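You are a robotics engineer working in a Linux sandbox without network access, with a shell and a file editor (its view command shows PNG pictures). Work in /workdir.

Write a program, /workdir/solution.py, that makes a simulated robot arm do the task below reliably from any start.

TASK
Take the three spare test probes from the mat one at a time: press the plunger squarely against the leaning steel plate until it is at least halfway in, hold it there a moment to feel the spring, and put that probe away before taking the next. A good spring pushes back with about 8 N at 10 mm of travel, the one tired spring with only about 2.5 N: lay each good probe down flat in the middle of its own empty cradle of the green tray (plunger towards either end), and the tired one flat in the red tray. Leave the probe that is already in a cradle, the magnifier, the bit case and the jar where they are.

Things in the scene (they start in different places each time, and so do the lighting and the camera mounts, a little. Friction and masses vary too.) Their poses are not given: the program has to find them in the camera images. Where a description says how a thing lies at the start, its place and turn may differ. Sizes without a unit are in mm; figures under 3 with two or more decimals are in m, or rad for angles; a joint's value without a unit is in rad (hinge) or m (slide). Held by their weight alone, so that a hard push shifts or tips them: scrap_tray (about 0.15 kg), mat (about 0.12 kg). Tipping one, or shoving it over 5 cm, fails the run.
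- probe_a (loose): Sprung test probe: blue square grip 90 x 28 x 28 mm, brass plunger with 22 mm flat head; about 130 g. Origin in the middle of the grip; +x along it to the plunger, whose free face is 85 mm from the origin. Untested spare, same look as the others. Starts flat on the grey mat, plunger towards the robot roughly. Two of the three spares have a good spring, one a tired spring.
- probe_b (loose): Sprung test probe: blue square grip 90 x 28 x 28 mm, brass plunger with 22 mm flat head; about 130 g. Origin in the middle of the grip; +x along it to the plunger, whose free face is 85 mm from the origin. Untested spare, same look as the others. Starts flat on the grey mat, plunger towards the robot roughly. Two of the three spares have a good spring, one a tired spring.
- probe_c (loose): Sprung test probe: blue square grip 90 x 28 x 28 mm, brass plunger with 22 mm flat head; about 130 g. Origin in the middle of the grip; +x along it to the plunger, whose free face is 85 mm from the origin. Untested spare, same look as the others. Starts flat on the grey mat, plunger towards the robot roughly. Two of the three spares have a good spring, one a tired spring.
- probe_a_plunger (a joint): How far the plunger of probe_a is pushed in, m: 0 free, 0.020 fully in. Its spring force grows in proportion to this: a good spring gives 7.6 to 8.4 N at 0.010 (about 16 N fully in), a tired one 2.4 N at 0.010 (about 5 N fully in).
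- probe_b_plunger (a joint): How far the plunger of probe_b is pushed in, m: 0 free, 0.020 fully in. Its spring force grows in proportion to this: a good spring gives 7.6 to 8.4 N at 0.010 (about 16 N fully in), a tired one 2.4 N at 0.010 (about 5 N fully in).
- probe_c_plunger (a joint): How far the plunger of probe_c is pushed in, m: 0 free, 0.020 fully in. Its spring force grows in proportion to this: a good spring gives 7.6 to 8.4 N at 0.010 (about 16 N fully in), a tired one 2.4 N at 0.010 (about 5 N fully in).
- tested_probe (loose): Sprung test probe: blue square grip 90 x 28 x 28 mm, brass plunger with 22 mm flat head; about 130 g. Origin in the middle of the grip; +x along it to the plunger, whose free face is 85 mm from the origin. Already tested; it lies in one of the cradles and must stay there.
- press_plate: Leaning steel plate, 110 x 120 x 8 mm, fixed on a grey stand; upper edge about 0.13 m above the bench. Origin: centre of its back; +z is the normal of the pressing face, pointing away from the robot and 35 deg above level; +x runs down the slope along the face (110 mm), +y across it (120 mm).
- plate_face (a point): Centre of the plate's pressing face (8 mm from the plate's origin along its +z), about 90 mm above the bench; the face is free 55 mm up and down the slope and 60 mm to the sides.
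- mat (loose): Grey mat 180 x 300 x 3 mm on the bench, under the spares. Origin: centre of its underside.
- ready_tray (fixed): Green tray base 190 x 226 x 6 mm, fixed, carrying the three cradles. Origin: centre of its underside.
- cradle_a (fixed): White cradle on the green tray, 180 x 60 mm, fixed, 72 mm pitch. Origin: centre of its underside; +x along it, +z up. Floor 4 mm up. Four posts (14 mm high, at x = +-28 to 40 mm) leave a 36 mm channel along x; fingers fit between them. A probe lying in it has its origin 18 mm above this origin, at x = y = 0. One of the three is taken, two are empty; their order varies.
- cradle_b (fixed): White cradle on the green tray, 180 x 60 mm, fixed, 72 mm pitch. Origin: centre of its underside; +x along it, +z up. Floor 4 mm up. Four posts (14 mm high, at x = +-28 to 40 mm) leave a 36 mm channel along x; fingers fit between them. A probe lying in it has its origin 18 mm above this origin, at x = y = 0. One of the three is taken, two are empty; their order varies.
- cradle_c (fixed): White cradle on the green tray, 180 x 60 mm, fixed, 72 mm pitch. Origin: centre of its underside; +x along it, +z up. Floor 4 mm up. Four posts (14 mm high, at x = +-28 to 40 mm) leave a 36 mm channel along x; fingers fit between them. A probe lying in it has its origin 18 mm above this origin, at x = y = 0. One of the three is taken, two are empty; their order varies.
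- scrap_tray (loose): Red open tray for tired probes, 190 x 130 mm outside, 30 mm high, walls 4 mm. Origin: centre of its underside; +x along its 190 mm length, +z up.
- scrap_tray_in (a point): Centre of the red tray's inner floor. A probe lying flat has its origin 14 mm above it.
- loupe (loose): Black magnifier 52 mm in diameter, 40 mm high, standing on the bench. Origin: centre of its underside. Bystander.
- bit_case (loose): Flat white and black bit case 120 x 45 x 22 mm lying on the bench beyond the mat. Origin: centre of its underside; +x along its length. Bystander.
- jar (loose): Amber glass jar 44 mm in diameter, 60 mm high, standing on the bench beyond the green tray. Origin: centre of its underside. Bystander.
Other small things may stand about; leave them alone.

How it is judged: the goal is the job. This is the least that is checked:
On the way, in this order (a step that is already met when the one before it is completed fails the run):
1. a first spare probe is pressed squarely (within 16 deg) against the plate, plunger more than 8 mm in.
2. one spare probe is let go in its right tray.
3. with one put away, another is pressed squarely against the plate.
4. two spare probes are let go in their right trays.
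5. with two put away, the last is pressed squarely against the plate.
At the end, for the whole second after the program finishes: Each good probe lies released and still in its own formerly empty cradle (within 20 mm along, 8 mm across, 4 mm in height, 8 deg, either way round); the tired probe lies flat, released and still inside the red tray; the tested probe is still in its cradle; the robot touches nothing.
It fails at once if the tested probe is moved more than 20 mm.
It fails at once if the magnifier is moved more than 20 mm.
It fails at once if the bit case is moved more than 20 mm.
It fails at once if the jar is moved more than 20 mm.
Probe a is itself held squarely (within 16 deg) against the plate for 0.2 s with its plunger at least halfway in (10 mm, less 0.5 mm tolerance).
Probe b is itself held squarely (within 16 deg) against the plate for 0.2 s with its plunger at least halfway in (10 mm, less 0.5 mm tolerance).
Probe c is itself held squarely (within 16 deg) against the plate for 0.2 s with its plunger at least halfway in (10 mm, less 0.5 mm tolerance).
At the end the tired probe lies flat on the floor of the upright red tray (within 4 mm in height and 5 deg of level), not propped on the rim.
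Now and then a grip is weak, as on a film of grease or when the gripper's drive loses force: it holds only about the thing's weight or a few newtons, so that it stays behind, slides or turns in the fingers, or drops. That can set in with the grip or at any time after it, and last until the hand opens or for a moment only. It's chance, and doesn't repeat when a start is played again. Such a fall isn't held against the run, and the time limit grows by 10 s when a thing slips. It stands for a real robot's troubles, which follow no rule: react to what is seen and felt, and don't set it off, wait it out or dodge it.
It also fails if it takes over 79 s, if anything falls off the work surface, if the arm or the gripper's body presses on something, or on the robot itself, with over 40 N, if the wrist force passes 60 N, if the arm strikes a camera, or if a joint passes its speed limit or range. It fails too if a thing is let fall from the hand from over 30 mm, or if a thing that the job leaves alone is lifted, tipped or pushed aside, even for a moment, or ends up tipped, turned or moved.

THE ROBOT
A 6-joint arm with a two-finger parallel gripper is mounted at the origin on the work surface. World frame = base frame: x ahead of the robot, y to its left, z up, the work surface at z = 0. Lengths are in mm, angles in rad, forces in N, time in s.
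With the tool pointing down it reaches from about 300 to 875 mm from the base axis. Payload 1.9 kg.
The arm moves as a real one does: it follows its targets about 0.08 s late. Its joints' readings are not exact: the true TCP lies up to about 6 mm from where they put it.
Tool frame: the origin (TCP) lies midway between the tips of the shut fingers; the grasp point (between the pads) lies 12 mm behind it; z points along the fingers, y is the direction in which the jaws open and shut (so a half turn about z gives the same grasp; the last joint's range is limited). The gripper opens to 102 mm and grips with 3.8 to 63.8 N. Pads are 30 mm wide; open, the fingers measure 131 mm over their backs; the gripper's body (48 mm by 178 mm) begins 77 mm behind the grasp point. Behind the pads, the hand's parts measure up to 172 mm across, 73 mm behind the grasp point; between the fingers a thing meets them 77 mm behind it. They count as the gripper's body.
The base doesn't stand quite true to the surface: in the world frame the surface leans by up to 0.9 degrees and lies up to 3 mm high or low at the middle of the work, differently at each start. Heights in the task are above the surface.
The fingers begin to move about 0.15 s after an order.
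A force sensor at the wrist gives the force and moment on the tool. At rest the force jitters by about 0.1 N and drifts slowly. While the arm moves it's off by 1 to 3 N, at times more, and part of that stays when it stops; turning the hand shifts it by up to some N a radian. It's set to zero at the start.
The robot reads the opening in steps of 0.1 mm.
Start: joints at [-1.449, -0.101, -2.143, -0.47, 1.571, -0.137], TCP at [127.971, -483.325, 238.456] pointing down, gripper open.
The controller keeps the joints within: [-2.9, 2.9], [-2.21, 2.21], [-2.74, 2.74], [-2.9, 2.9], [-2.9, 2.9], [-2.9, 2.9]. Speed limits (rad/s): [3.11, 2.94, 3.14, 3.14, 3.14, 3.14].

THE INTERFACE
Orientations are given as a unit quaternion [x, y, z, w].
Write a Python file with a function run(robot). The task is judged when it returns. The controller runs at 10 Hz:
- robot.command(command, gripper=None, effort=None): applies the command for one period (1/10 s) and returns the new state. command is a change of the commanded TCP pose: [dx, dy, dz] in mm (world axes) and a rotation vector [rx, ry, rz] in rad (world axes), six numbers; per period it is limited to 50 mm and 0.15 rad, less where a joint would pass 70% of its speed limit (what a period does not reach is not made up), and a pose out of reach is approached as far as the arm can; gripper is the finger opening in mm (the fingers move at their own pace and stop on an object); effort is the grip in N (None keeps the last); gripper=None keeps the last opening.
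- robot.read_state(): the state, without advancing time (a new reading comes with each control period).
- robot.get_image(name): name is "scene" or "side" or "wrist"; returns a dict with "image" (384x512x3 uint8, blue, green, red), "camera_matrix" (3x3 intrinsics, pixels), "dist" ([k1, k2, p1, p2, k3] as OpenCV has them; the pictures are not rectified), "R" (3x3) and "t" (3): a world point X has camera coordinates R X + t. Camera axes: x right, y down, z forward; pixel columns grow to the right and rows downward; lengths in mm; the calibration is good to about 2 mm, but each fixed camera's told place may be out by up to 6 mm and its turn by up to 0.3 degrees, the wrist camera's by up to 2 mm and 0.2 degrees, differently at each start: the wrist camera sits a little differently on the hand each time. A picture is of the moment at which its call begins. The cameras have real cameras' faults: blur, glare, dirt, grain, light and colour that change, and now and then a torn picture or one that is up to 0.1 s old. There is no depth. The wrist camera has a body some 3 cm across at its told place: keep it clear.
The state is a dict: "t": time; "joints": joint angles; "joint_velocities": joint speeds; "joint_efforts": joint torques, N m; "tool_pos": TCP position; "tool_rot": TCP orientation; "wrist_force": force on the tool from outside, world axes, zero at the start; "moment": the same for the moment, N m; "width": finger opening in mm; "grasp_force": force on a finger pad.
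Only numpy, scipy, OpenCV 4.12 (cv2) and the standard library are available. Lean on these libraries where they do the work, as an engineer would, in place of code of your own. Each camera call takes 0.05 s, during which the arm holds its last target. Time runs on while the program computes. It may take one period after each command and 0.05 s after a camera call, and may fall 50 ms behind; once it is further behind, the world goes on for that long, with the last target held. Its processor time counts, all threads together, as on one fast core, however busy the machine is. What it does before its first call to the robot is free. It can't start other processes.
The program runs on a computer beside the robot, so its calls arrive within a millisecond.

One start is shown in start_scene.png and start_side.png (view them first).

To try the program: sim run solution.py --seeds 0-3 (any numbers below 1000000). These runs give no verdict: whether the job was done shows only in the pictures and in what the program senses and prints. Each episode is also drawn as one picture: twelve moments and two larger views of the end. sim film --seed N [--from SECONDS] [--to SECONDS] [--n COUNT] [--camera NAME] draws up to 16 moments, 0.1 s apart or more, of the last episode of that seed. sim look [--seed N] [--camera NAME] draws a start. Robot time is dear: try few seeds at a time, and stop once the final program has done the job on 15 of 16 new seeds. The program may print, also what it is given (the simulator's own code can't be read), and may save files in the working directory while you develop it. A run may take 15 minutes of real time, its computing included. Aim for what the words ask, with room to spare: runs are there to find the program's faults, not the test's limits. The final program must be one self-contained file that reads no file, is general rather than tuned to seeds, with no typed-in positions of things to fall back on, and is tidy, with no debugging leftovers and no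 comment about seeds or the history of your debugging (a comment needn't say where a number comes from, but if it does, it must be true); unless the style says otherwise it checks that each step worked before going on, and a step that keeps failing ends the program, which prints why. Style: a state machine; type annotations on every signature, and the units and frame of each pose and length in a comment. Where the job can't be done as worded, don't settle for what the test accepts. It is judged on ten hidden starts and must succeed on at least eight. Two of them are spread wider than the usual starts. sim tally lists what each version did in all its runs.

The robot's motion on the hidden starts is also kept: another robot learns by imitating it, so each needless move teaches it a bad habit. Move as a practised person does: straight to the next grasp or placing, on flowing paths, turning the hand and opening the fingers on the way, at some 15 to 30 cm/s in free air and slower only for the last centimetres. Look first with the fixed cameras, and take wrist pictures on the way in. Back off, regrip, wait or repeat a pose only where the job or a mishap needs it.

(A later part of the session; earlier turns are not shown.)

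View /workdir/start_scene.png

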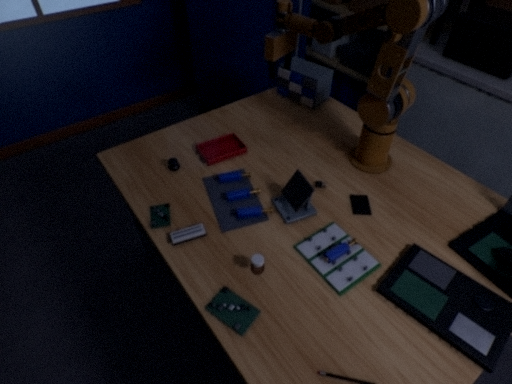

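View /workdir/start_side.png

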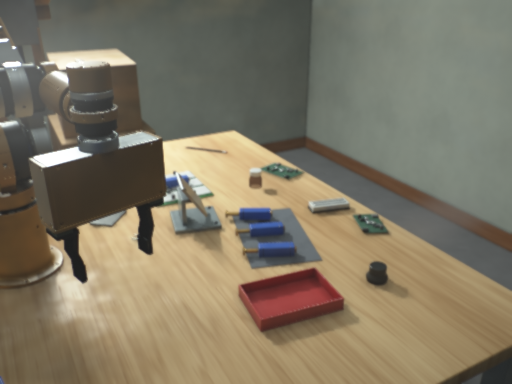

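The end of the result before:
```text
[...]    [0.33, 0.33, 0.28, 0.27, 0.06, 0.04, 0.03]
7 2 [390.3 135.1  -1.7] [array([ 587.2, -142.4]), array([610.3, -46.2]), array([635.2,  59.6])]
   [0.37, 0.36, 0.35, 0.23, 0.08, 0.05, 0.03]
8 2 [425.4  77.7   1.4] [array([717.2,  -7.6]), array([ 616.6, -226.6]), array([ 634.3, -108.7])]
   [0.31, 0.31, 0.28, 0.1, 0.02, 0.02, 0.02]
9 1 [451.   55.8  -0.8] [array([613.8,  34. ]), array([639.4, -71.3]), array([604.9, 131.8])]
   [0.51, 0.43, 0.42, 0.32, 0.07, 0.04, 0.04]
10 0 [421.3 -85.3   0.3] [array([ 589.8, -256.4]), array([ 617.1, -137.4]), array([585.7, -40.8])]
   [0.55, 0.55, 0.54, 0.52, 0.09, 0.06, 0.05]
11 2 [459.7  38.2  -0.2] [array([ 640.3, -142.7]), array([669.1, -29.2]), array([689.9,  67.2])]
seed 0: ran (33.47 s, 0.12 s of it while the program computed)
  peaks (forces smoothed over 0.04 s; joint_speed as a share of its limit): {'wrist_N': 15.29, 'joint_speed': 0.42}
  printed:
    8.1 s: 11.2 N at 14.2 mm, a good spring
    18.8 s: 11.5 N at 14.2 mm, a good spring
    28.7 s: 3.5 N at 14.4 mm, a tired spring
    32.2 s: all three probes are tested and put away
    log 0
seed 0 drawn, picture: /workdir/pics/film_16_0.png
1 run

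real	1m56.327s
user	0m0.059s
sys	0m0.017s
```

View /workdir/pics/film_16_0.png

```bash
cd /workdir; cat > dev/replay.py <<'E'
"""Replay a recorded run through solution.py (valid while call order is unchanged) and print internals."""
import sys,pickle; sys.path.insert(0,'.')
import solution as S, numpy as np
np.set_printoptions(precision=2,suppress=True,linewidth=170)
log=pickle.load(open(f'data/r{sys.argv[1]}.pkl','rb')); V=len(sys.argv)>2
class R:
    i=0;t=0
    def nx(s,k):
        e=log[s.i];s.i+=1;assert e[0]==k,('diverged',s.t);return e
    def read_state(s): return s.nx('s')[1]
    def get_image(s,n): return s.nx('i')[2]
    def command(s,c,gripper=None,effort=None):
        x=s.nx('c')[1];s.t=x['t']
        if V: print('%.2f'%s.t,x['tool_pos'],'v%3.0f'%(np.linalg.norm(c[:3])*10),x['wrist_force'],x['moment'],round(x['width'],1),round(x['grasp_force']))
        return x
r=R();fe=S.fit_edges
N={id(S.PROBE):'probe',id(S.PLATE):'plate',id(S.READY):'ready',id(S.SCRAP):'scrap'}
def f2(v,t):
    f,sh=fe(v,t)
    if v.doubt==0:
        tails=np.array([S.to_world(p,np.array([[45.0,0,8]]))[0] for p in (t.pose,f.pose)])
        print('   %.2f HAND'%r.t,f.pose,'%.2f across %.1f nearer %.1f'%(sh,np.linalg.norm(np.diff(v.project(tails),axis=0)),np.diff(np.linalg.norm(tails-v.eye,axis=1))[0]))
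    elif sh: print('   %.2f'%r.t,N[id(t.shape)],f.pose,'%.2f'%sh)
    return f,sh
S.fit_edges=f2
fs=S.fit_spring
def f3(a,b):
    o=fs(a,b);print('   spring %.1f %.2f'%(a[-1],b[-1]),np.array(o));return o
S.fit_spring=f3
S.run(r)
E
OMP_NUM_THREADS=1 python3 dev/replay.py 0 v | cut -c1-130 | awk 'NR>10' | head -330
```

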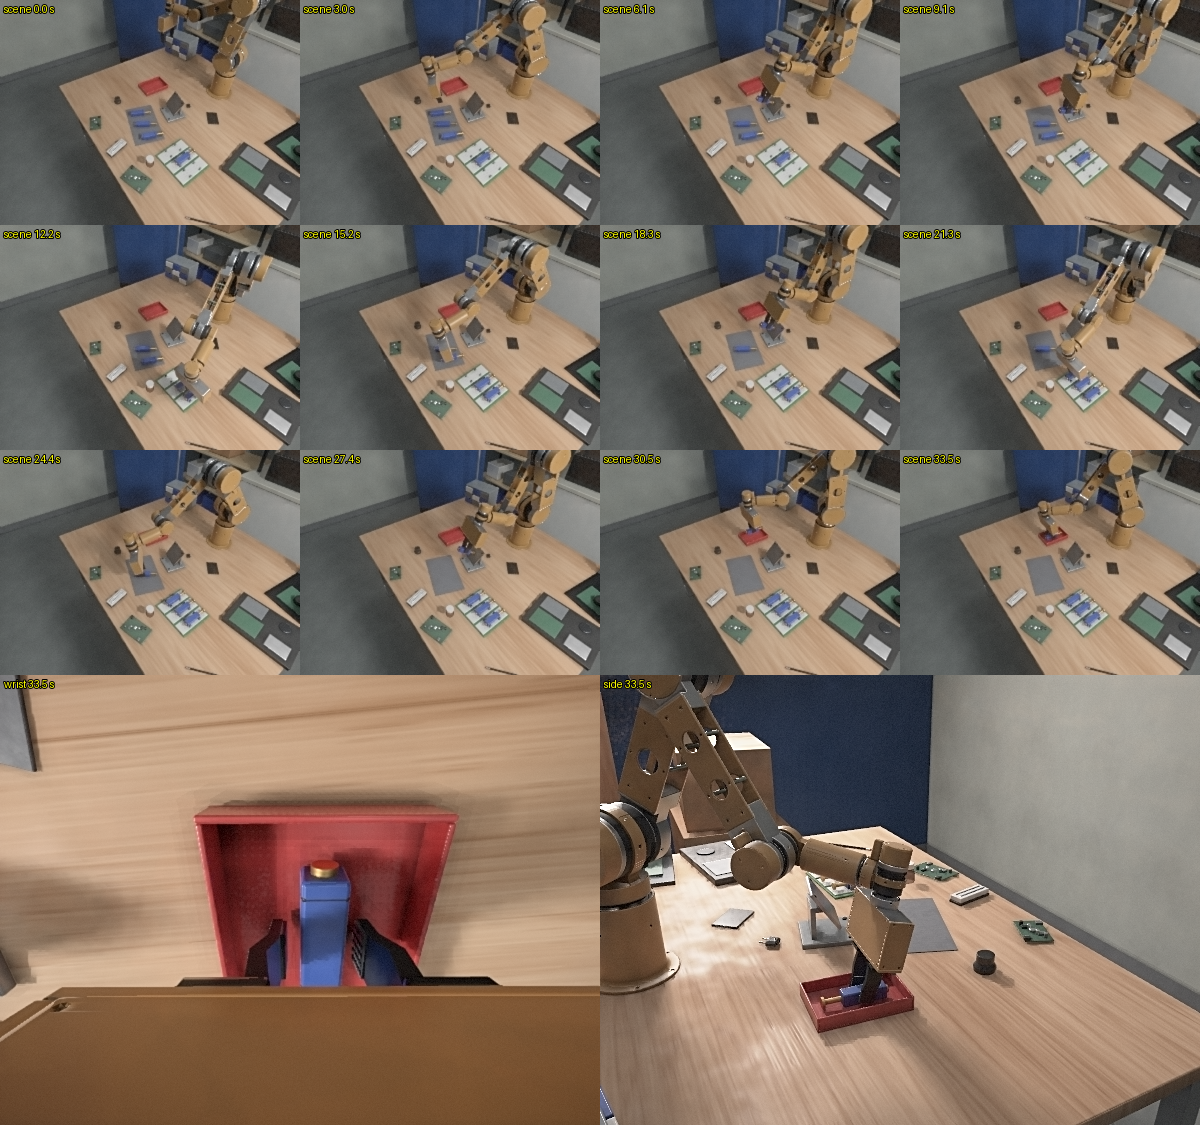

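```text
   0.00 plate [413.68 -29.03   0.22  -0.25   0.  ] 0.71
   0.00 plate [418.94 -26.78   0.58  -0.24   0.  ] 0.80
0.47 [ 128.51 -483.02  238.47] v 45 [-0.62 -0.29  0.07] [-0.03  0.05 -0.  ] 102.0 0
0.57 [ 132.88 -480.33  237.62] v105 [-0.75 -0.11 -0.5 ] [-0.04  0.06 -0.  ] 95.5 0
0.67 [ 142.73 -473.43  234.6 ] v167 [-1.    0.04  0.4 ] [-0.04  0.05 -0.01] 69.5 0
0.82 [ 159.45 -462.36  230.4 ] v228 [-2.37 -0.81  0.81] [-0.08  0.11  0.  ] 50.9 0
0.92 [ 176.55 -450.54  225.32] v271 [-1.38 -0.61 -0.62] [-0.05  0.07  0.  ] 50.0 0
1.02 [ 198.86 -435.12  219.16] v273 [-0.18  0.08 -0.23] [-0.04  0.01 -0.  ] 50.0 0
1.12 [ 221.32 -419.61  213.47] v273 [-1.57  0.66  0.23] [-0.03  0.02  0.01] 50.0 0
1.27 [ 244.99 -402.86  206.53] v273 [-2.73 -0.4   0.48] [-0.1   0.13  0.01] 50.0 0
   1.27 probe [ 624.67 -150.22   20.1    -0.47    0.  ] 1.00
1.37 [ 263.83 -390.11  201.18] v280 [-2.12  1.09  0.11] [-0.07  0.06  0.01] 50.0 0
1.47 [ 286.6  -373.86  194.18] v276 [-1.66  0.21  0.1 ] [-0.05  0.02  0.01] 50.0 0
1.57 [ 309.3  -358.48  188.06] v275 [-2.46  0.17  0.49] [-0.07  0.02  0.01] 50.0 0
1.72 [ 333.07 -341.78  180.88] v274 [-3.24  0.19  0.44] [-0.13  0.13  0.02] 50.0 0
   1.72 probe [ 624.32 -149.09   18.79   -0.47    0.  ] 0.87
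   1.72 probe [648.4  -47.83  22.2   -0.6    0.  ] 1.00
1.82 [ 352.64 -329.79  176.8 ] v275 [-2.84 -0.14  0.41] [-0.1   0.04  0.02] 50.0 0
1.92 [ 375.01 -314.02  170.04] v274 [-1.97 -0.03  0.93] [-0.08  0.01  0.02] 50.0 0
2.02 [ 397.13 -298.47  163.3 ] v274 [-2.89 -0.15  0.83] [-0.08  0.02  0.02] 50.0 0
2.17 [ 420.51 -281.82  155.38] v274 [-4.95 -0.7   0.33] [-0.15  0.13  0.05] 50.0 0
   2.17 probe [ 622.3  -149.45   18.97   -0.48    0.  ] 1.00
   2.17 probe [647.44 -51.47  20.8   -0.6    0.  ] 1.00
   2.17 probe [667.41  43.57  19.9   -0.38   0.  ] 1.00
2.27 [ 440.81 -270.48  151.68] v270 [-3.64 -0.26  1.94] [-0.13  0.03  0.03] 50.0 0
2.37 [ 462.81 -255.11  144.06] v272 [-3.99 -0.19  0.52] [-0.11  0.01  0.03] 50.0 0
2.47 [ 484.4  -239.77  135.91] v274 [-3.72 -0.07  1.01] [-0.1   0.    0.03] 50.0 0
2.62 [ 506.85 -222.98  125.76] v275 [-5.68 -1.03  0.51] [-0.15  0.14  0.06] 50.0 0
   2.62 probe [ 622.09 -148.72   18.08   -0.48    0.  ] 0.97
   2.62 probe [647.03 -51.39  19.06  -0.6    0.  ] 0.97
   2.62 probe [667.69  44.58  18.76  -0.39  -0.  ] 1.00
2.72 [ 527.52 -211.82  120.91] v279 [-3.91  0.08  1.06] [-0.14  0.02  0.05] 50.0 0
2.82 [ 549.43 -196.46  110.47] v280 [-3.99 -0.43  1.18] [-0.11 -0.01  0.04] 50.0 0
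2.97 [ 570.45 -179.21   95.73] v257 [-5.83 -0.78  1.25] [-0.14  0.1   0.07] 50.0 0
   2.97 probe [ 623.5  -145.66   15.57   -0.49    0.  ] 0.44
   2.97 probe [646.38 -51.58  18.57  -0.6    0.  ] 0.87
   2.97 probe [667.17  45.11  18.09  -0.4   -0.  ] 0.94
3.07 [ 588.64 -169.99   88.86] v226 [-4.22 -0.71  2.36] [-0.13 -0.04  0.04] 50.0 0
3.17 [ 603.9  -159.     75.67] v195 [-4.48 -0.72  1.06] [-0.09 -0.08  0.04] 50.0 0
3.32 [ 613.25 -149.64   58.14] v166 [-5.07 -1.54  1.32] [-0.11  0.02  0.05] 50.0 0
   3.32 probe [ 621.45 -147.29   17.16   -0.48    0.  ] 0.88
   3.32 probe [646.12 -51.38  18.4   -0.6   -0.  ] 0.82
   3.32 probe [666.57  45.08  18.01  -0.4   -0.  ] 0.96
3.42 [ 619.2  -148.33   48.21] v143 [-4.52 -1.09  2.51] [-0.11 -0.08  0.05] 50.0 0
3.52 [ 618.93 -147.25   33.45] v108 [-4.52 -0.68  0.58] [-0.11 -0.04  0.05] 50.0 0
3.62 [ 617.89 -146.82   22.06] v 75 [-5.14 -1.17  0.33] [-0.13 -0.03  0.06] 50.0 0
3.72 [ 618.11 -146.75   15.57] v 42 [-4.97 -1.03  0.91] [-0.13 -0.05  0.06] 50.0 0
3.82 [ 618.36 -146.48   12.68] v  0 [-4.56 -0.98  1.01] [-0.13 -0.04  0.05] 50.0 0
3.92 [ 618.64 -146.33   12.73] v  0 [-4.78 -1.05  1.21] [-0.13 -0.04  0.05] 43.5 0
4.02 [ 618.75 -146.18   12.88] v  0 [-5.33 -1.14  0.23] [-0.19 -0.06  0.07] 27.8 45
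4.12 [ 618.77 -146.13   12.88] v  0 [-4.81 -1.13  0.34] [-0.15 -0.09  0.06] 27.8 45
   4.12 HAND [  1.54  -0.59 -11.47  -0.     0.26] 0.94 across 1.2 nearer 4.6
4.27 [ 618.75 -146.1    13.58] v 45 [-4.5  -1.27  0.05] [-0.17 -0.12  0.05] 27.8 45
4.37 [ 617.68 -145.71   18.27] v106 [-5.23 -0.93 -1.09] [-0.17 -0.1   0.05] 27.8 45
4.47 [ 617.26 -145.55   30.2 ] v167 [-4.97 -0.51 -1.21] [-0.16 -0.1   0.05] 27.8 45
4.62 [ 619.59 -146.14   52.77] v223 [-4.16 -1.71 -0.64] [-0.2  -0.17  0.05] 27.8 45
   4.62 HAND [  1.62  -0.69 -13.95  -0.     0.28] 0.94 across 0.2 nearer 1.6
4.72 [ 615.45 -143.25   70.47] v242 [-4.13 -2.3  -0.67] [-0.23 -0.16  0.05] 27.8 45
4.82 [ 608.76 -136.23   93.03] v215 [-4.04 -1.93  0.21] [-0.16 -0.08  0.05] 27.8 45
4.92 [ 598.96 -125.88  110.91] v198 [-4.29 -1.35  0.58] [-0.1   0.02  0.04] 27.8 45
5.07 [ 586.93 -113.24  124.68] v189 [-3.07 -2.93 -0.98] [-0.16 -0.05  0.03] 27.8 45
   5.07 HAND [  1.18  -0.57 -13.83  -0.     0.25] 0.82 across 0.6 nearer 2.7
5.17 [ 575.48 -103.15  129.72] v183 [-5.7  -2.96 -2.59] [-0.07  0.21  0.03] 27.8 45
5.27 [562.74 -90.95 137.19] v168 [-5.02 -2.27 -1.6 ] [-0.    0.31  0.03] 27.8 45
5.42 [551.22 -79.39 144.7 ] v150 [-4.17 -2.17 -2.39] [-0.08  0.24  0.01] 27.8 45
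   5.42 HAND [  1.01  -0.6  -13.06  -0.     0.26] 0.78 across 0.5 nearer 1.5
5.52 [542.18 -71.66 148.4 ] v133 [-5.94 -2.5  -1.76] [-0.01  0.43  0.01] 27.8 45
5.62 [531.65 -63.3  151.06] v116 [-5.92 -1.45 -2.36] [0.03 0.5  0.01] 27.8 45
5.72 [522.87 -56.65 153.01] v100 [-5.15 -2.44 -2.55] [0.03 0.54 0.  ] 27.8 45
5.82 [514.77 -51.52 153.07] v 88 [-5.36 -2.08 -2.58] [0.04 0.56 0.01] 27.8 45
5.92 [507.45 -48.21 150.18] v 69 [-5.3  -2.18 -2.73] [ 0.03  0.59 -0.  ] 27.8 45
6.02 [502.36 -46.84 146.51] v 40 [-5.59 -1.76 -3.06] [0.03 0.6  0.  ] 27.8 45
6.12 [499.54 -46.19 144.13] v 25 [-5.4  -1.92 -3.21] [ 0.03  0.57 -0.  ] 27.8 45
   spring -16.5 -5.75 [0.24 0.   0.  ]
6.22 [497.55 -45.74 142.55] v 25 [-5.2  -2.55 -2.84] [ 0.02  0.55 -0.01] 27.8 45
   spring -13.9 -5.26 [0.24 0.   0.25]
6.32 [495.45 -45.23 140.94] v 25 [-5.36 -2.28 -2.81] [0.02 0.56 0.  ] 27.8 45
   spring -11.3 -5.43 [0.24 0.   0.05]
6.42 [493.26 -44.73 139.21] v 25 [-5.47 -2.04 -3.13] [ 0.02  0.56 -0.  ] 27.8 45
   spring -8.4 -5.74 [ 0.24  0.   -0.2 ]
6.52 [491.15 -44.24 137.59] v 25 [-5.53 -2.38 -3.01] [ 0.01  0.56 -0.01] 27.8 45
   spring -5.7 -5.65 [ 0.24  0.   -0.09]
6.62 [489.09 -43.77 136.05] v 25 [-5.3  -1.9  -2.87] [0.02 0.56 0.  ] 27.8 45
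   spring -3.1 -5.49 [0.24 0.   0.06]
6.72 [487.16 -43.33 134.68] v 25 [-4.45 -2.49 -2.2 ] [-0.04  0.37 -0.01] 27.8 45
   spring -0.7 -4.31 [ 0.8  -2.25  1.25]
6.82 [485.49 -42.94 133.65] v 25 [-3.19 -2.85 -1.72] [-0.15  0.06 -0.02] 27.8 45
   spring 1.3 -2.96 [ 0.8  -2.    2.57]
   6.82 HAND [  0.85  -0.77 -13.61   0.     0.25] 0.86 across 0.3 nearer 2.4
6.97 [483.62 -42.53 132.36] v 25 [-2.04 -3.36 -0.23] [-0.26 -0.28 -0.03] 27.8 45
   spring 3.6 -1.09 [ 0.8  -2.    4.45]
7.07 [481.94 -42.14 131.37] v 25 [-0.4  -3.8  -0.15] [-0.36 -0.66 -0.04] 27.8 45
   spring 5.6 0.34 [ 0.8 -2.   5.9]
7.17 [480.01 -41.66 129.98] v 25 [ 0.98 -4.12  1.39] [-0.51 -0.96 -0.05] 27.8 45
   spring 8.0 2.39 [ 0.8  -2.    7.96]
7.27 [478.45 -41.29 128.96] v 21 [ 1.93 -4.62  1.53] [-0.61 -1.25 -0.06] 27.8 45
   spring 10.0 3.32 [ 0.8  -1.75  8.85]
   7.27 HAND [  0.88  -0.76 -13.32   0.     0.25] 0.88 across 0.4 nearer 2.1
7.42 [477.2  -41.   128.13] v 11 [ 2.93 -5.09  2.28] [-0.66 -1.46 -0.07] 27.8 45
   spring 11.5 4.64 [ 0.8  -1.75 10.2 ]
7.52 [476.75 -40.9  127.9 ] v  0 [ 3.73 -5.29  2.06] [-0.7  -1.59 -0.07] 27.8 45
   spring 12.0 5.19 [ 0.8  -1.75 10.76]
7.62 [476.66 -40.87 127.93] v  9 [ 4.19 -5.22  1.91] [-0.7  -1.67 -0.06] 27.8 45
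   spring 12.1 5.45 [ 0.8  -1.75 11.03]
7.72 [476.21 -40.77 127.62] v  0 [ 4.39 -4.93  2.2 ] [-0.66 -1.69 -0.06] 27.8 45
   spring 12.6 5.73 [ 0.8  -1.75 11.32]
   7.72 HAND [  0.83  -0.77 -13.64   0.     0.25] 0.88 across 0.4 nearer 2.4
7.87 [476.18 -40.76 127.58] v  0 [ 4.22 -5.05  2.42] [-0.65 -1.69 -0.06] 27.8 45
   spring 12.7 5.75 [ 0.8  -1.75 11.35]
7.97 [476.18 -40.76 127.58] v  0 [ 4.21 -5.06  2.38] [-0.66 -1.7  -0.07] 27.8 45
   spring 12.7 5.71 [ 0.8  -1.75 11.33]
   7.97 HAND [  0.8   -0.81 -13.82   0.     0.25] 0.92 across 0.3 nearer 2.6
8.12 [476.18 -40.76 127.58] v  0 [ 4.19 -4.96  2.45] [-0.66 -1.69 -0.06] 27.8 45
   spring 12.7 5.72 [ 0.8  -1.5  11.21]
8.1 s: 11.2 N at 14.2 mm, a good spring
8.22 [476.46 -40.83 127.49] v 46 [ 2.36 -4.75  3.67] [-0.62 -1.41 -0.07] 27.8 45
8.32 [480.09 -41.64 129.05] v108 [-0.17 -3.59  1.71] [-0.31 -0.85 -0.05] 27.8 45
8.42 [488.23 -43.5  134.19] v152 [-5.69 -2.2  -2.72] [-0.01  0.53 -0.  ] 27.8 45
8.57 [500.58 -45.6  143.85] v115 [-5.75 -2.5  -3.28] [-0.02  0.61 -0.02] 27.8 45
   8.57 HAND [  0.76  -0.78 -13.59   0.     0.25] 0.84 across 0.4 nearer 2.4
   8.57 ready [612.18 276.94   3.37   0.02  -0.  ] 0.72
8.67 [508.64 -42.05 146.53] v160 [-5.87 -3.81 -3.63] [-0.09  0.59 -0.04] 27.8 45
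8.77 [519.41 -29.51 150.22] v211 [-4.53 -3.14 -2.73] [-0.1   0.51 -0.03] 27.8 45
8.87 [529.04  -9.11 151.45] v259 [-6.07 -2.87 -3.17] [-0.07  0.49 -0.01] 27.8 45
9.02 [538.12  18.63 151.25] v265 [-6.72 -3.91 -2.05] [-0.17  0.53 -0.03] 27.8 45
   9.02 HAND [  0.79  -0.57 -12.93   0.     0.25] 0.74 across 0.7 nearer 1.7
   9.02 ready [611.57 276.07   4.79   0.02  -0.  ] 0.72
9.12 [544.05  40.87 148.77] v263 [-6.28 -3.32 -1.7 ] [-0.08  0.42  0.01] 27.8 45
9.22 [550.81  66.95 147.16] v264 [-6.25 -3.4  -2.39] [-0.07  0.37  0.03] 27.8 45
9.32 [556.24  92.98 144.22] v264 [-5.95 -2.57 -2.02] [-0.06  0.33  0.03] 27.8 45
9.47 [561.12 120.87 139.91] v264 [-6.88 -4.7  -1.7 ] [-0.24  0.38  0.02] 27.8 45
   9.47 HAND [  0.84  -0.73 -13.71  -0.     0.26] 0.82 across 0.7 nearer 2.1
   9.47 ready [610.92 275.89   4.67   0.02  -0.  ] 0.84
9.57 [565.83 143.12 137.37] v264 [-5.83 -3.49 -0.93] [-0.13  0.26  0.03] 27.8 45
9.67 [571.01 169.6  134.03] v264 [-6.07 -3.35 -0.27] [-0.09  0.22  0.05] 27.8 45
9.77 [575.48 195.67 129.59] v265 [-6.71 -2.5  -0.72] [-0.1   0.19  0.05] 27.8 45
9.92 [579.7  223.34 123.11] v266 [-7.74 -4.27 -1.67] [-0.26  0.24  0.07] 27.8 45
   9.92 HAND [  0.03  -0.96 -14.17  -0.     0.23] 0.88 across 0.5 nearer 3.9
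   9.92 ready [610.17 275.86   4.11   0.02  -0.  ] 0.87
10.02 [585.44 245.73 120.43] v267 [-6.82 -2.71 -0.63] [-0.14  0.09  0.07] 27.8 45
10.12 [590.87 271.84 114.01] v263 [-5.63 -3.15 -0.87] [-0.09  0.05  0.07] 27.8 45
10.27 [594.01 297.96 102.45] v236 [-8.33 -4.75 -1.14] [-0.24  0.11  0.1 ] 27.8 45
   10.27 HAND [  3.35  -0.32 -12.18  -0.     0.34] 0.53 across 0.7 nearer -2.8
   10.27 ready [609.78 275.91   3.32   0.03  -0.  ] 0.96
10.37 [599.35 316.25  97.5 ] v209 [-6.12 -3.82  0.77] [-0.08 -0.03  0.07] 27.8 45
10.47 [602.47 333.69  85.93] v181 [-5.73 -2.24  0.64] [-0.03 -0.06  0.06] 27.8 45
10.62 [601.96 344.96  68.32] v153 [-7.   -3.8   0.15] [-0.1   0.    0.08] 27.8 45
   10.62 HAND [  1.07  -1.07 -14.39  -0.     0.26] 0.84 across 0.3 nearer 2.9
   10.62 ready [609.36 275.77   2.85   0.03  -0.  ] 0.91
10.72 [604.63 347.76  59.56] v130 [-6.11 -3.19  2.08] [-0.04 -0.08  0.06] 27.8 45
10.82 [604.79 347.84  47.3 ] v 97 [-6.78 -4.08  0.08] [-0.1  -0.07  0.09] 27.8 45
10.92 [604.09 347.59  37.43] v 65 [-6.32 -3.65 -0.31] [-0.1  -0.06  0.08] 27.8 45
11.02 [604.28 347.67  31.89] v 34 [-6.48 -3.57 -0.03] [-0.1  -0.06  0.09] 27.8 45
11.12 [604.66 347.83  29.52] v 14 [-6.97 -3.66 -0.01] [-0.1  -0.06  0.08] 27.8 45
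11.22 [605.04 348.02  28.74] v 14 [-7.01 -3.25 -0.08] [-0.1  -0.05  0.09] 27.8 45
11.32 [605.21 348.09  27.64] v 14 [-6.99 -3.64  0.31] [-0.1  -0.05  0.08] 27.8 45
11.42 [604.97 347.99  25.81] v 14 [-6.79 -3.78  0.1 ] [-0.09 -0.05  0.08] 27.8 45
11.52 [604.79 347.92  24.01] v 14 [-6.73 -3.41  0.2 ] [-0.09 -0.06  0.08] 27.8 45
11.62 [605.57 348.36  23.62] v 14 [-9.73 -4.72 13.29] [-0.53  1.17  0.13] 27.8 45
11.72 [605.97 348.58  23.66] v 26 [-7.23 -3.39  4.74] [-0.16  0.35  0.07] 27.8 45
11.82 [605.51 348.38  23.62] v  0 [-6.59 -3.54  1.26] [-0.1   0.01  0.08] 34.3 0
11.92 [605.32 348.31  23.56] v  0 [-6.45 -3.46  1.43] [-0.1   0.01  0.08] 42.9 0
   11.92 probe [607.73 348.09  25.43   0.02  -0.  ] 0.86
12.07 [604.83 348.1   23.76] v 45 [-6.34 -3.55  0.86] [-0.1  -0.    0.07] 43.9 0
12.17 [603.91 347.72  28.06] v106 [-6.8  -3.55 -0.13] [-0.1   0.    0.08] 47.6 0
12.27 [604.27 347.88  40.84] v167 [-7.05 -3.18  0.29] [-0.1   0.    0.08] 49.7 0
12.42 [606.74 348.42  63.44] v177 [-6.96 -2.22  1.12] [-0.05 -0.01  0.07] 50.0 0
12.52 [606.29 342.5   76.06] v193 [-7.08 -1.47  0.8 ] [-0.02  0.04  0.06] 50.0 0
12.62 [610.15 328.16  90.8 ] v245 [-7.04 -1.78  2.48] [-0.02  0.04  0.06] 50.0 0
12.72 [615.14 305.27 101.2 ] v265 [-7.01 -3.02  1.66] [-0.06  0.03  0.06] 50.0 0
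12.87 [621.1  275.66 106.83] v265 [-6.6  -1.56  1.9 ] [0.01 0.01 0.05] 50.0 0
   12.87 probe [661.52  45.1   18.36  -0.39  -0.  ] 1.00
12.97 [622.91 253.28 105.79] v263 [-5.93 -2.36  1.92] [-0.06  0.01  0.06] 50.0 0
13.07 [627.14 226.58 106.92] v263 [-5.7  -1.98  1.58] [-0.1   0.    0.07] 50.0 0
13.17 [631.95 200.14 107.42] v264 [-6.35 -2.31  2.18] [-0.1  -0.    0.07] 50.0 0
13.32 [637.08 171.53 105.98] v264 [-5.82 -1.09  1.74] [0.   0.01 0.05] 50.0 0
   13.32 probe [661.94  45.22  18.22  -0.39  -0.  ] 0.95
   13.32 plate [420.81 -27.72   1.39  -0.21   0.  ] 0.82
   13.32 probe [642.15 -50.07  17.88  -0.6   -0.  ] 1.00
13.42 [640.6  150.26 103.53] v264 [-5.57 -0.78  1.52] [-0.06  0.    0.06] 50.0 0
13.52 [645.68 123.85 100.73] v261 [-6.12 -0.87  1.84] [-0.12 -0.01  0.06] 50.0 0
13.67 [650.33  95.87  94.06] v239 [-5.56 -0.59  1.85] [-0.03  0.01  0.04] 50.0 0
   13.67 probe [662.59  45.29  18.21  -0.39  -0.  ] 0.96
   13.67 probe [642.35 -49.81  17.75  -0.59  -0.  ] 1.00
13.77 [654.35  78.49  86.87] v212 [-5.68 -1.48  3.  ] [-0.1  -0.02  0.06] 50.0 0
13.87 [657.62  60.15  74.61] v186 [-5.73 -2.16  2.04] [-0.17 -0.02  0.07] 50.0 0
14.02 [658.25  47.89  56.56] v159 [-5.75 -1.63  1.92] [-0.14 -0.    0.07] 50.0 0
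   14.02 probe [663.29  45.38  18.05  -0.39  -0.  ] 0.92
   14.02 probe [642.94 -49.95  17.44  -0.59  -0.  ] 0.99
14.12 [660.45  46.79  45.58] v132 [-4.8  -1.73  2.25] [-0.14 -0.04  0.05] 50.0 0
14.22 [659.58  46.85  31.43] v101 [-5.1  -1.55  0.94] [-0.12 -0.02  0.06] 50.0 0
14.32 [659.16  46.87  21.09] v 70 [-5.49 -1.29  1.22] [-0.12 -0.03  0.06] 50.0 0
14.42 [659.69  46.84  15.51] v 40 [-5.03 -1.37  1.28] [-0.13 -0.03  0.06] 50.0 0
14.52 [659.99  46.82  13.14] v  0 [-5.34 -1.34  1.23] [-0.12 -0.03  0.06] 50.0 0
14.62 [660.24  46.81  13.3 ] v  0 [-5.16 -1.53  1.63] [-0.12 -0.02  0.06] 43.5 0
14.72 [660.33  46.79  13.55] v  0 [-5.32 -1.71  0.23] [-0.16 -0.07  0.07] 27.8 45
14.82 [660.35  46.79  13.59] v  0 [-5.32 -1.44  0.22] [-0.14 -0.09  0.06] 27.8 45
   14.82 HAND [  2.87  -0.67 -10.4   -0.     0.24] 0.90 across 3.0 nearer 4.1
14.97 [660.34  46.54  14.39] v 48 [-5.19 -1.45  0.03] [-0.15 -0.12  0.06] 27.8 45
15.07 [659.27  46.47  19.46] v112 [-5.48 -1.23 -0.46] [-0.16 -0.1   0.06] 27.8 45
15.17 [658.73  46.46  32.05] v177 [-5.94 -0.85 -0.74] [-0.16 -0.1   0.06] 27.8 45
15.32 [661.08  45.66  55.97] v233 [-4.32 -1.34 -0.7 ] [-0.14 -0.21  0.04] 27.8 45
   15.32 HAND [  2.96  -0.81 -12.89  -0.     0.27] 0.92 across 0.3 nearer 1.4
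15.42 [654.78  41.93  73.65] v248 [-4.43 -1.5   0.13] [-0.1  -0.16  0.04] 27.8 45
15.52 [644.59  33.97  95.56] v233 [-5.27 -1.41  0.63] [-0.09 -0.06  0.04] 27.8 45
15.62 [630.62  23.66 112.69] v221 [-3.74 -1.61  0.78] [-0.07  0.03  0.04] 27.8 45
15.77 [614.14  11.6  126.02] v215 [-2.91 -1.17 -0.07] [-0.01 -0.07  0.04] 27.8 45
   15.77 HAND [  2.96  -0.7  -12.76  -0.     0.27] 0.90 across 0.4 nearer 1.2
15.87 [598.77   1.31 130.38] v212 [-4.84 -0.89 -2.35] [-0.03  0.22  0.03] 27.8 45
15.97 [581.64 -10.01 137.68] v198 [-5.69 -1.4  -2.09] [-0.04  0.32  0.03] 27.8 45
16.12 [565.74 -21.49 145.42] v175 [-3.42 -1.55 -1.4 ] [0.02 0.21 0.03] 27.8 45
   16.12 HAND [  2.42  -0.59 -11.57  -0.     0.25] 0.80 across 0.7 nearer 0.9
16.22 [553.41 -29.13 148.8 ] v153 [-5.52 -2.32 -2.65] [-0.    0.45  0.01] 27.8 45
16.32 [539.79 -36.35 151.52] v131 [-5.66 -2.16 -2.61] [-0.02  0.52 -0.  ] 27.8 45
16.42 [528.6  -42.01 153.56] v111 [-6.03 -3.07 -2.48] [-0.02  0.54 -0.  ] 27.8 45
16.52 [518.58 -45.62 153.56] v 93 [-5.83 -2.   -2.49] [-0.02  0.58 -0.01] 27.8 45
16.62 [510.21 -46.82 151.04] v 73 [-5.97 -2.74 -3.17] [-0.03  0.62 -0.01] 27.8 45
16.72 [504.72 -45.85 147.26] v 41 [-5.79 -1.66 -3.22] [0.02 0.61 0.  ] 27.8 45
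16.82 [501.79 -45.1  144.67] v 25 [-5.25 -2.16 -3.1 ] [ 0.    0.58 -0.01] 27.8 45
   spring -16.6 -5.61 [0.24 0.   0.  ]
16.92 [499.8  -44.61 143.04] v 25 [-5.18 -2.43 -3.01] [-0.01  0.57 -0.  ] 27.8 45
   spring -14.0 -5.46 [0.24 0.   0.07]
17.02 [497.7  -44.1  141.44] v 25 [-5.27 -2.37 -2.8 ] [ 0.    0.56 -0.01] 27.8 45
   spring -11.3 -5.41 [0.24 0.   0.08]
17.12 [495.49 -43.57 139.71] v 25 [-5.25 -2.13 -2.53] [ 0.    0.57 -0.  ] 27.8 45
   spring -8.5 -5.28 [0.24 0.   0.16]
17.22 [493.37 -43.05 138.07] v 25 [-5.32 -2.34 -3.14] [0.   0.57 0.  ] 27.8 45
   spring -5.8 -5.66 [ 0.24  0.   -0.17]
17.32 [491.31 -42.47 136.53] v 25 [-5.35 -2.38 -3.02] [-0.    0.57 -0.01] 27.8 45
   spring -3.1 -5.61 [ 0.24  0.   -0.1 ]
17.42 [489.28 -41.93 135.04] v 25 [-5.46 -2.45 -3.37] [-0.    0.57 -0.01] 27.8 45
   spring -0.6 -5.88 [ 0.24  0.   -0.32]
17.52 [487.29 -41.47 133.63] v 25 [-4.93 -2.54 -2.98] [-0.07  0.45 -0.02] 27.8 45
   spring 1.9 -5.22 [0.24 0.5  0.34]
17.62 [485.62 -41.09 132.6 ] v 25 [-3.5  -3.04 -2.1 ] [-0.2   0.11 -0.03] 27.8 45
   spring 3.9 -3.48 [0.8  1.5  2.06]
17.72 [483.91 -40.7  131.53] v 25 [-2.66 -3.27 -1.01] [-0.33 -0.22 -0.04] 27.8 45
   spring 6.0 -2.15 [0.8  1.5  3.41]
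17.82 [482.1  -40.29 130.33] v 25 [-0.87 -4.45  0.25] [-0.49 -0.58 -0.06] 27.8 45
   spring 8.2 0.21 [0.8  1.5  5.74]
17.92 [480.3  -39.89 129.14] v 25 [ 0.8  -4.75  1.06] [-0.64 -0.94 -0.07] 27.8 45
   spring 10.4 2.07 [0.8  1.25 7.64]
   17.92 HAND [  2.55  -0.68 -11.59  -0.     0.25] 0.90 across 0.5 nearer 0.9
18.07 [478.67 -39.51 128.15] v 25 [ 2.33 -5.22  2.32] [-0.73 -1.29 -0.09] 27.8 45
   spring 12.4 4.10 [0.8 1.  9.7]
18.17 [477.37 -39.2  127.4 ] v 11 [ 3.11 -4.94  2.69] [-0.63 -1.51 -0.09] 27.8 45
   spring 13.9 4.89 [ 0.8   1.   10.48]
18.27 [476.63 -39.03 126.89] v  8 [ 3.42 -5.45  3.28] [-0.72 -1.62 -0.1 ] 27.8 45
   spring 14.8 5.56 [ 0.8   1.   11.15]
18.37 [476.28 -38.95 126.69] v  0 [ 3.71 -5.9   3.56] [-0.77 -1.69 -0.1 ] 27.8 45
   spring 15.2 6.03 [ 0.8   1.   11.61]
   18.37 HAND [  2.48  -0.66 -11.59  -0.     0.25] 0.86 across 0.5 nearer 1.1
18.52 [476.28 -38.95 126.72] v  0 [ 3.97 -5.88  3.49] [-0.78 -1.71 -0.1 ] 27.8 45
   spring 15.2 6.19 [ 0.8   1.   11.74]
18.62 [476.28 -38.95 126.72] v  0 [ 3.81 -5.92  3.59] [-0.78 -1.72 -0.1 ] 27.8 45
   spring 15.2 6.13 [ 0.8   1.   11.67]
   18.62 HAND [  2.51  -0.66 -11.57  -0.     0.25] 0.88 across 0.5 nearer 1.0
18.77 [476.29 -38.96 126.72] v  0 [ 3.81 -5.84  3.4 ] [-0.78 -1.72 -0.1 ] 27.8 45
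   spring 15.2 6.01 [ 0.8   1.   11.53]
18.8 s: 11.5 N at 14.2 mm, a good spring
18.87 [476.55 -39.02 126.63] v 45 [ 2.5  -5.33  4.21] [-0.71 -1.47 -0.1 ] 27.8 45
18.97 [480.07 -39.72 128.07] v105 [ 0.19 -3.36  1.42] [-0.29 -0.94 -0.05] 27.8 45
19.07 [488.02 -41.53 132.89] v159 [-6.22 -2.36 -3.33] [ 0.01  0.54 -0.  ] 27.8 45
19.22 [501.17 -43.56 142.8 ] v134 [-6.6  -2.2  -2.67] [-0.01  0.64 -0.02] 27.8 45
   19.22 HAND [  2.52  -0.66 -11.52  -0.     0.25] 0.84 across 0.6 nearer 0.8
   19.22 ready [612.02 276.91   3.46   0.02  -0.  ] 0.70
19.32 [510.91 -40.34 145.8 ] v162 [-6.27 -3.63 -3.35] [-0.1   0.6  -0.04] 27.8 45
19.42 [523.58 -29.14 149.39] v207 [-5.76 -3.16 -2.65] [-0.1   0.51 -0.02] 27.8 45
19.52 [535.45 -10.72 149.96] v240 [-5.66 -3.16 -1.68] [-0.08  0.46  0.  ] 27.8 45
19.67 [546.75  13.67 148.66] v240 [-7.17 -3.35 -2.7 ] [-0.17  0.52 -0.01] 27.8 45
   19.67 HAND [  2.44  -0.5  -10.95  -0.     0.25] 0.74 across 0.8 nearer 0.4
   19.67 ready [611.41 276.37   4.29   0.02  -0.  ] 0.65
19.77 [553.91  32.78 144.33] v238 [-6.08 -3.32 -1.69] [-0.11  0.37  0.02] 27.8 45
19.87 [562.5   55.5  141.18] v238 [-6.76 -3.69 -2.13] [-0.07  0.3   0.03] 27.8 45
19.97 [569.6   78.17 136.65] v239 [-6.26 -3.63 -0.94] [-0.09  0.26  0.04] 27.8 45
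20.12 [576.28 102.42 130.12] v239 [-7.42 -4.56 -1.38] [-0.22  0.32  0.05] 27.8 45
   20.12 HAND [  2.39  -0.73 -12.15  -0.     0.25] 0.86 across 0.7 nearer 1.4
   20.12 ready [611.13 276.16   4.33   0.02  -0.  ] 0.65
20.22 [582.98 121.53 125.93] v239 [-7.2  -3.7   0.06] [-0.14  0.14  0.07] 27.8 45
20.32 [590.55 143.88 119.07] v235 [-5.89 -2.8  -0.21] [-0.09  0.08  0.06] 27.8 45
20.47 [595.71 166.21 106.87] v212 [-8.08 -4.42 -0.52] [-0.2   0.13  0.07] 27.8 45
   20.47 HAND [  2.02  -0.34 -10.82  -0.     0.23] 0.82 across 1.0 nearer 0.9
   20.47 ready [610.93 275.85   4.27   0.02  -0.  ] 0.76
20.57 [601.88 180.94 100.09] v189 [-6.12 -3.13  1.  ] [-0.07 -0.03  0.07] 27.8 45
20.67 [606.47 194.72  87.27] v171 [-5.87 -2.65  0.03] [-0.03 -0.07  0.06] 27.8 45
20.82 [606.42 202.82  68.74] v150 [-7.51 -3.46 -0.17] [-0.09 -0.    0.08] 27.8 45
   20.82 HAND [  2.22  -1.13 -12.52  -0.     0.25] 0.88 across 0.9 nearer 1.9
   20.82 ready [610.84 275.95   3.8    0.02  -0.  ] 0.83
20.92 [609.04 204.    59.6 ] v126 [-7.   -3.43  0.15] [-0.08 -0.06  0.08] 27.8 45
21.02 [609.5  204.1   47.73] v 94 [-6.72 -3.11  0.13] [-0.08 -0.08  0.07] 27.8 45
21.12 [608.8  203.95  37.96] v 63 [-6.44 -3.08 -0.38] [-0.09 -0.06  0.08] 27.8 45
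21.22 [608.97 203.99  32.51] v 33 [-6.18 -3.54  0.33] [-0.09 -0.06  0.08] 27.8 45
21.32 [609.42 204.08  30.24] v 14 [-6.83 -2.95 -0.11] [-0.09 -0.06  0.08] 27.8 45
21.42 [609.84 204.17  29.46] v 14 [-6.68 -3.03  0.62] [-0.08 -0.06  0.08] 27.8 45
21.52 [610.   204.2   28.33] v 14 [-6.68 -3.32  0.53] [-0.09 -0.07  0.07] 27.8 45
21.62 [609.71 204.3   26.54] v 14 [-6.61 -3.13  0.21] [-0.09 -0.06  0.08] 27.8 45
21.72 [609.49 204.37  24.78] v 14 [-6.46 -3.25  0.29] [-0.09 -0.06  0.08] 27.8 45
21.82 [609.42 204.41  23.24] v 14 [-6.28 -3.06  0.39] [-0.09 -0.07  0.07] 27.8 45
21.92 [609.51 204.44  21.93] v 14 [-10.67  -4.33  11.39] [-0.18  1.05  0.13] 27.8 45
22.02 [610.17 204.63  21.91] v 14 [-8.69 -3.78 10.74] [-0.11  0.9   0.11] 27.8 45
22.12 [609.86 204.55  21.79] v  0 [-6.55 -3.36  1.49] [-0.09  0.02  0.07] 34.3 0
22.22 [609.49 204.48  21.6 ] v  0 [-6.6  -3.32  1.51] [-0.09  0.01  0.08] 42.9 0
   22.22 probe [614.47 204.16  26.27   0.04  -0.  ] 0.84
22.37 [608.73 204.32  22.02] v 45 [-6.66 -2.73  0.99] [-0.09 -0.01  0.08] 43.9 0
22.47 [607.81 204.13  27.  ] v106 [-7.15 -3.16  0.32] [-0.09  0.01  0.08] 47.6 0
22.57 [608.14 204.2   39.6 ] v167 [-6.85 -3.33  1.09] [-0.1  -0.    0.08] 49.7 0
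22.72 [610.44 204.22  61.32] v188 [-6.33 -2.92  1.12] [-0.05 -0.02  0.07] 50.0 0
22.82 [609.3  198.89  74.88] v191 [-6.49 -1.63  0.85] [-0.01  0.04  0.06] 50.0 0
22.92 [612.66 185.43  90.79] v230 [-6.74 -1.56  2.9 ] [-0.    0.02  0.05] 50.0 0
23.02 [616.43 163.34 101.42] v241 [-7.14 -1.67  2.11] [-0.08  0.01  0.07] 50.0 0
23.17 [619.36 136.18 105.92] v240 [-6.72 -0.67  1.65] [ 0.01 -0.01  0.04] 50.0 0
   23.17 probe [641.89 -50.29  17.21  -0.59  -0.  ] 0.96
23.27 [620.31 116.16 105.43] v240 [-6.49 -1.86  1.54] [-0.07 -0.01  0.06] 50.0 0
23.37 [622.58  91.57 105.71] v240 [-5.44 -1.3   2.06] [-0.11 -0.01  0.07] 50.0 0
23.47 [625.55  67.21 105.34] v240 [-5.72 -2.51  1.4 ] [-0.1  -0.02  0.06] 50.0 0
23.62 [628.86  41.23 103.75] v240 [-5.14  0.02  1.71] [-0.01 -0.01  0.04] 50.0 0
   23.62 probe [642.62 -50.24  17.28  -0.58  -0.  ] 0.98
23.72 [631.07  21.95 100.07] v239 [-5.62 -0.51  2.43] [-0.08 -0.02  0.05] 50.0 0
23.82 [633.68  -1.4   93.86] v219 [-3.77 -1.46  1.7 ] [-0.15 -0.04  0.06] 50.0 0
23.97 [636.04 -23.55  83.85] v197 [-4.54 -0.36  1.71] [-0.07 -0.01  0.04] 50.0 0
   23.97 probe [643.37 -50.17  17.28  -0.59  -0.  ] 0.94
24.07 [639.56 -35.72  74.88] v179 [-4.79 -0.29  1.75] [-0.14 -0.04  0.05] 50.0 0
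24.17 [640.64 -45.94  59.15] v158 [-4.41 -1.49  1.77] [-0.2  -0.04  0.05] 50.0 0
24.27 [640.66 -49.2   42.97] v131 [-3.83 -1.15  1.42] [-0.18 -0.04  0.05] 50.0 0
24.37 [640.18 -49.02  29.97] v100 [-4.62 -0.55  1.26] [-0.15 -0.05  0.05] 50.0 0
24.47 [640.37 -48.79  21.18] v 70 [-4.7 -0.8  1.4] [-0.13 -0.03  0.05] 50.0 0
24.57 [640.67 -48.63  15.53] v 39 [-4.05 -0.31  1.54] [-0.12 -0.04  0.04] 50.0 0
24.67 [640.64 -48.56  12.67] v  0 [-4.54 -0.38  1.17] [-0.12 -0.04  0.04] 50.0 0
24.77 [640.8  -48.58  12.68] v  0 [-4.51 -0.59  1.58] [-0.12 -0.03  0.05] 43.5 0
24.87 [640.88 -48.54  12.87] v  0 [-4.71 -1.06  0.1 ] [-0.24 -0.06  0.07] 27.8 45
```

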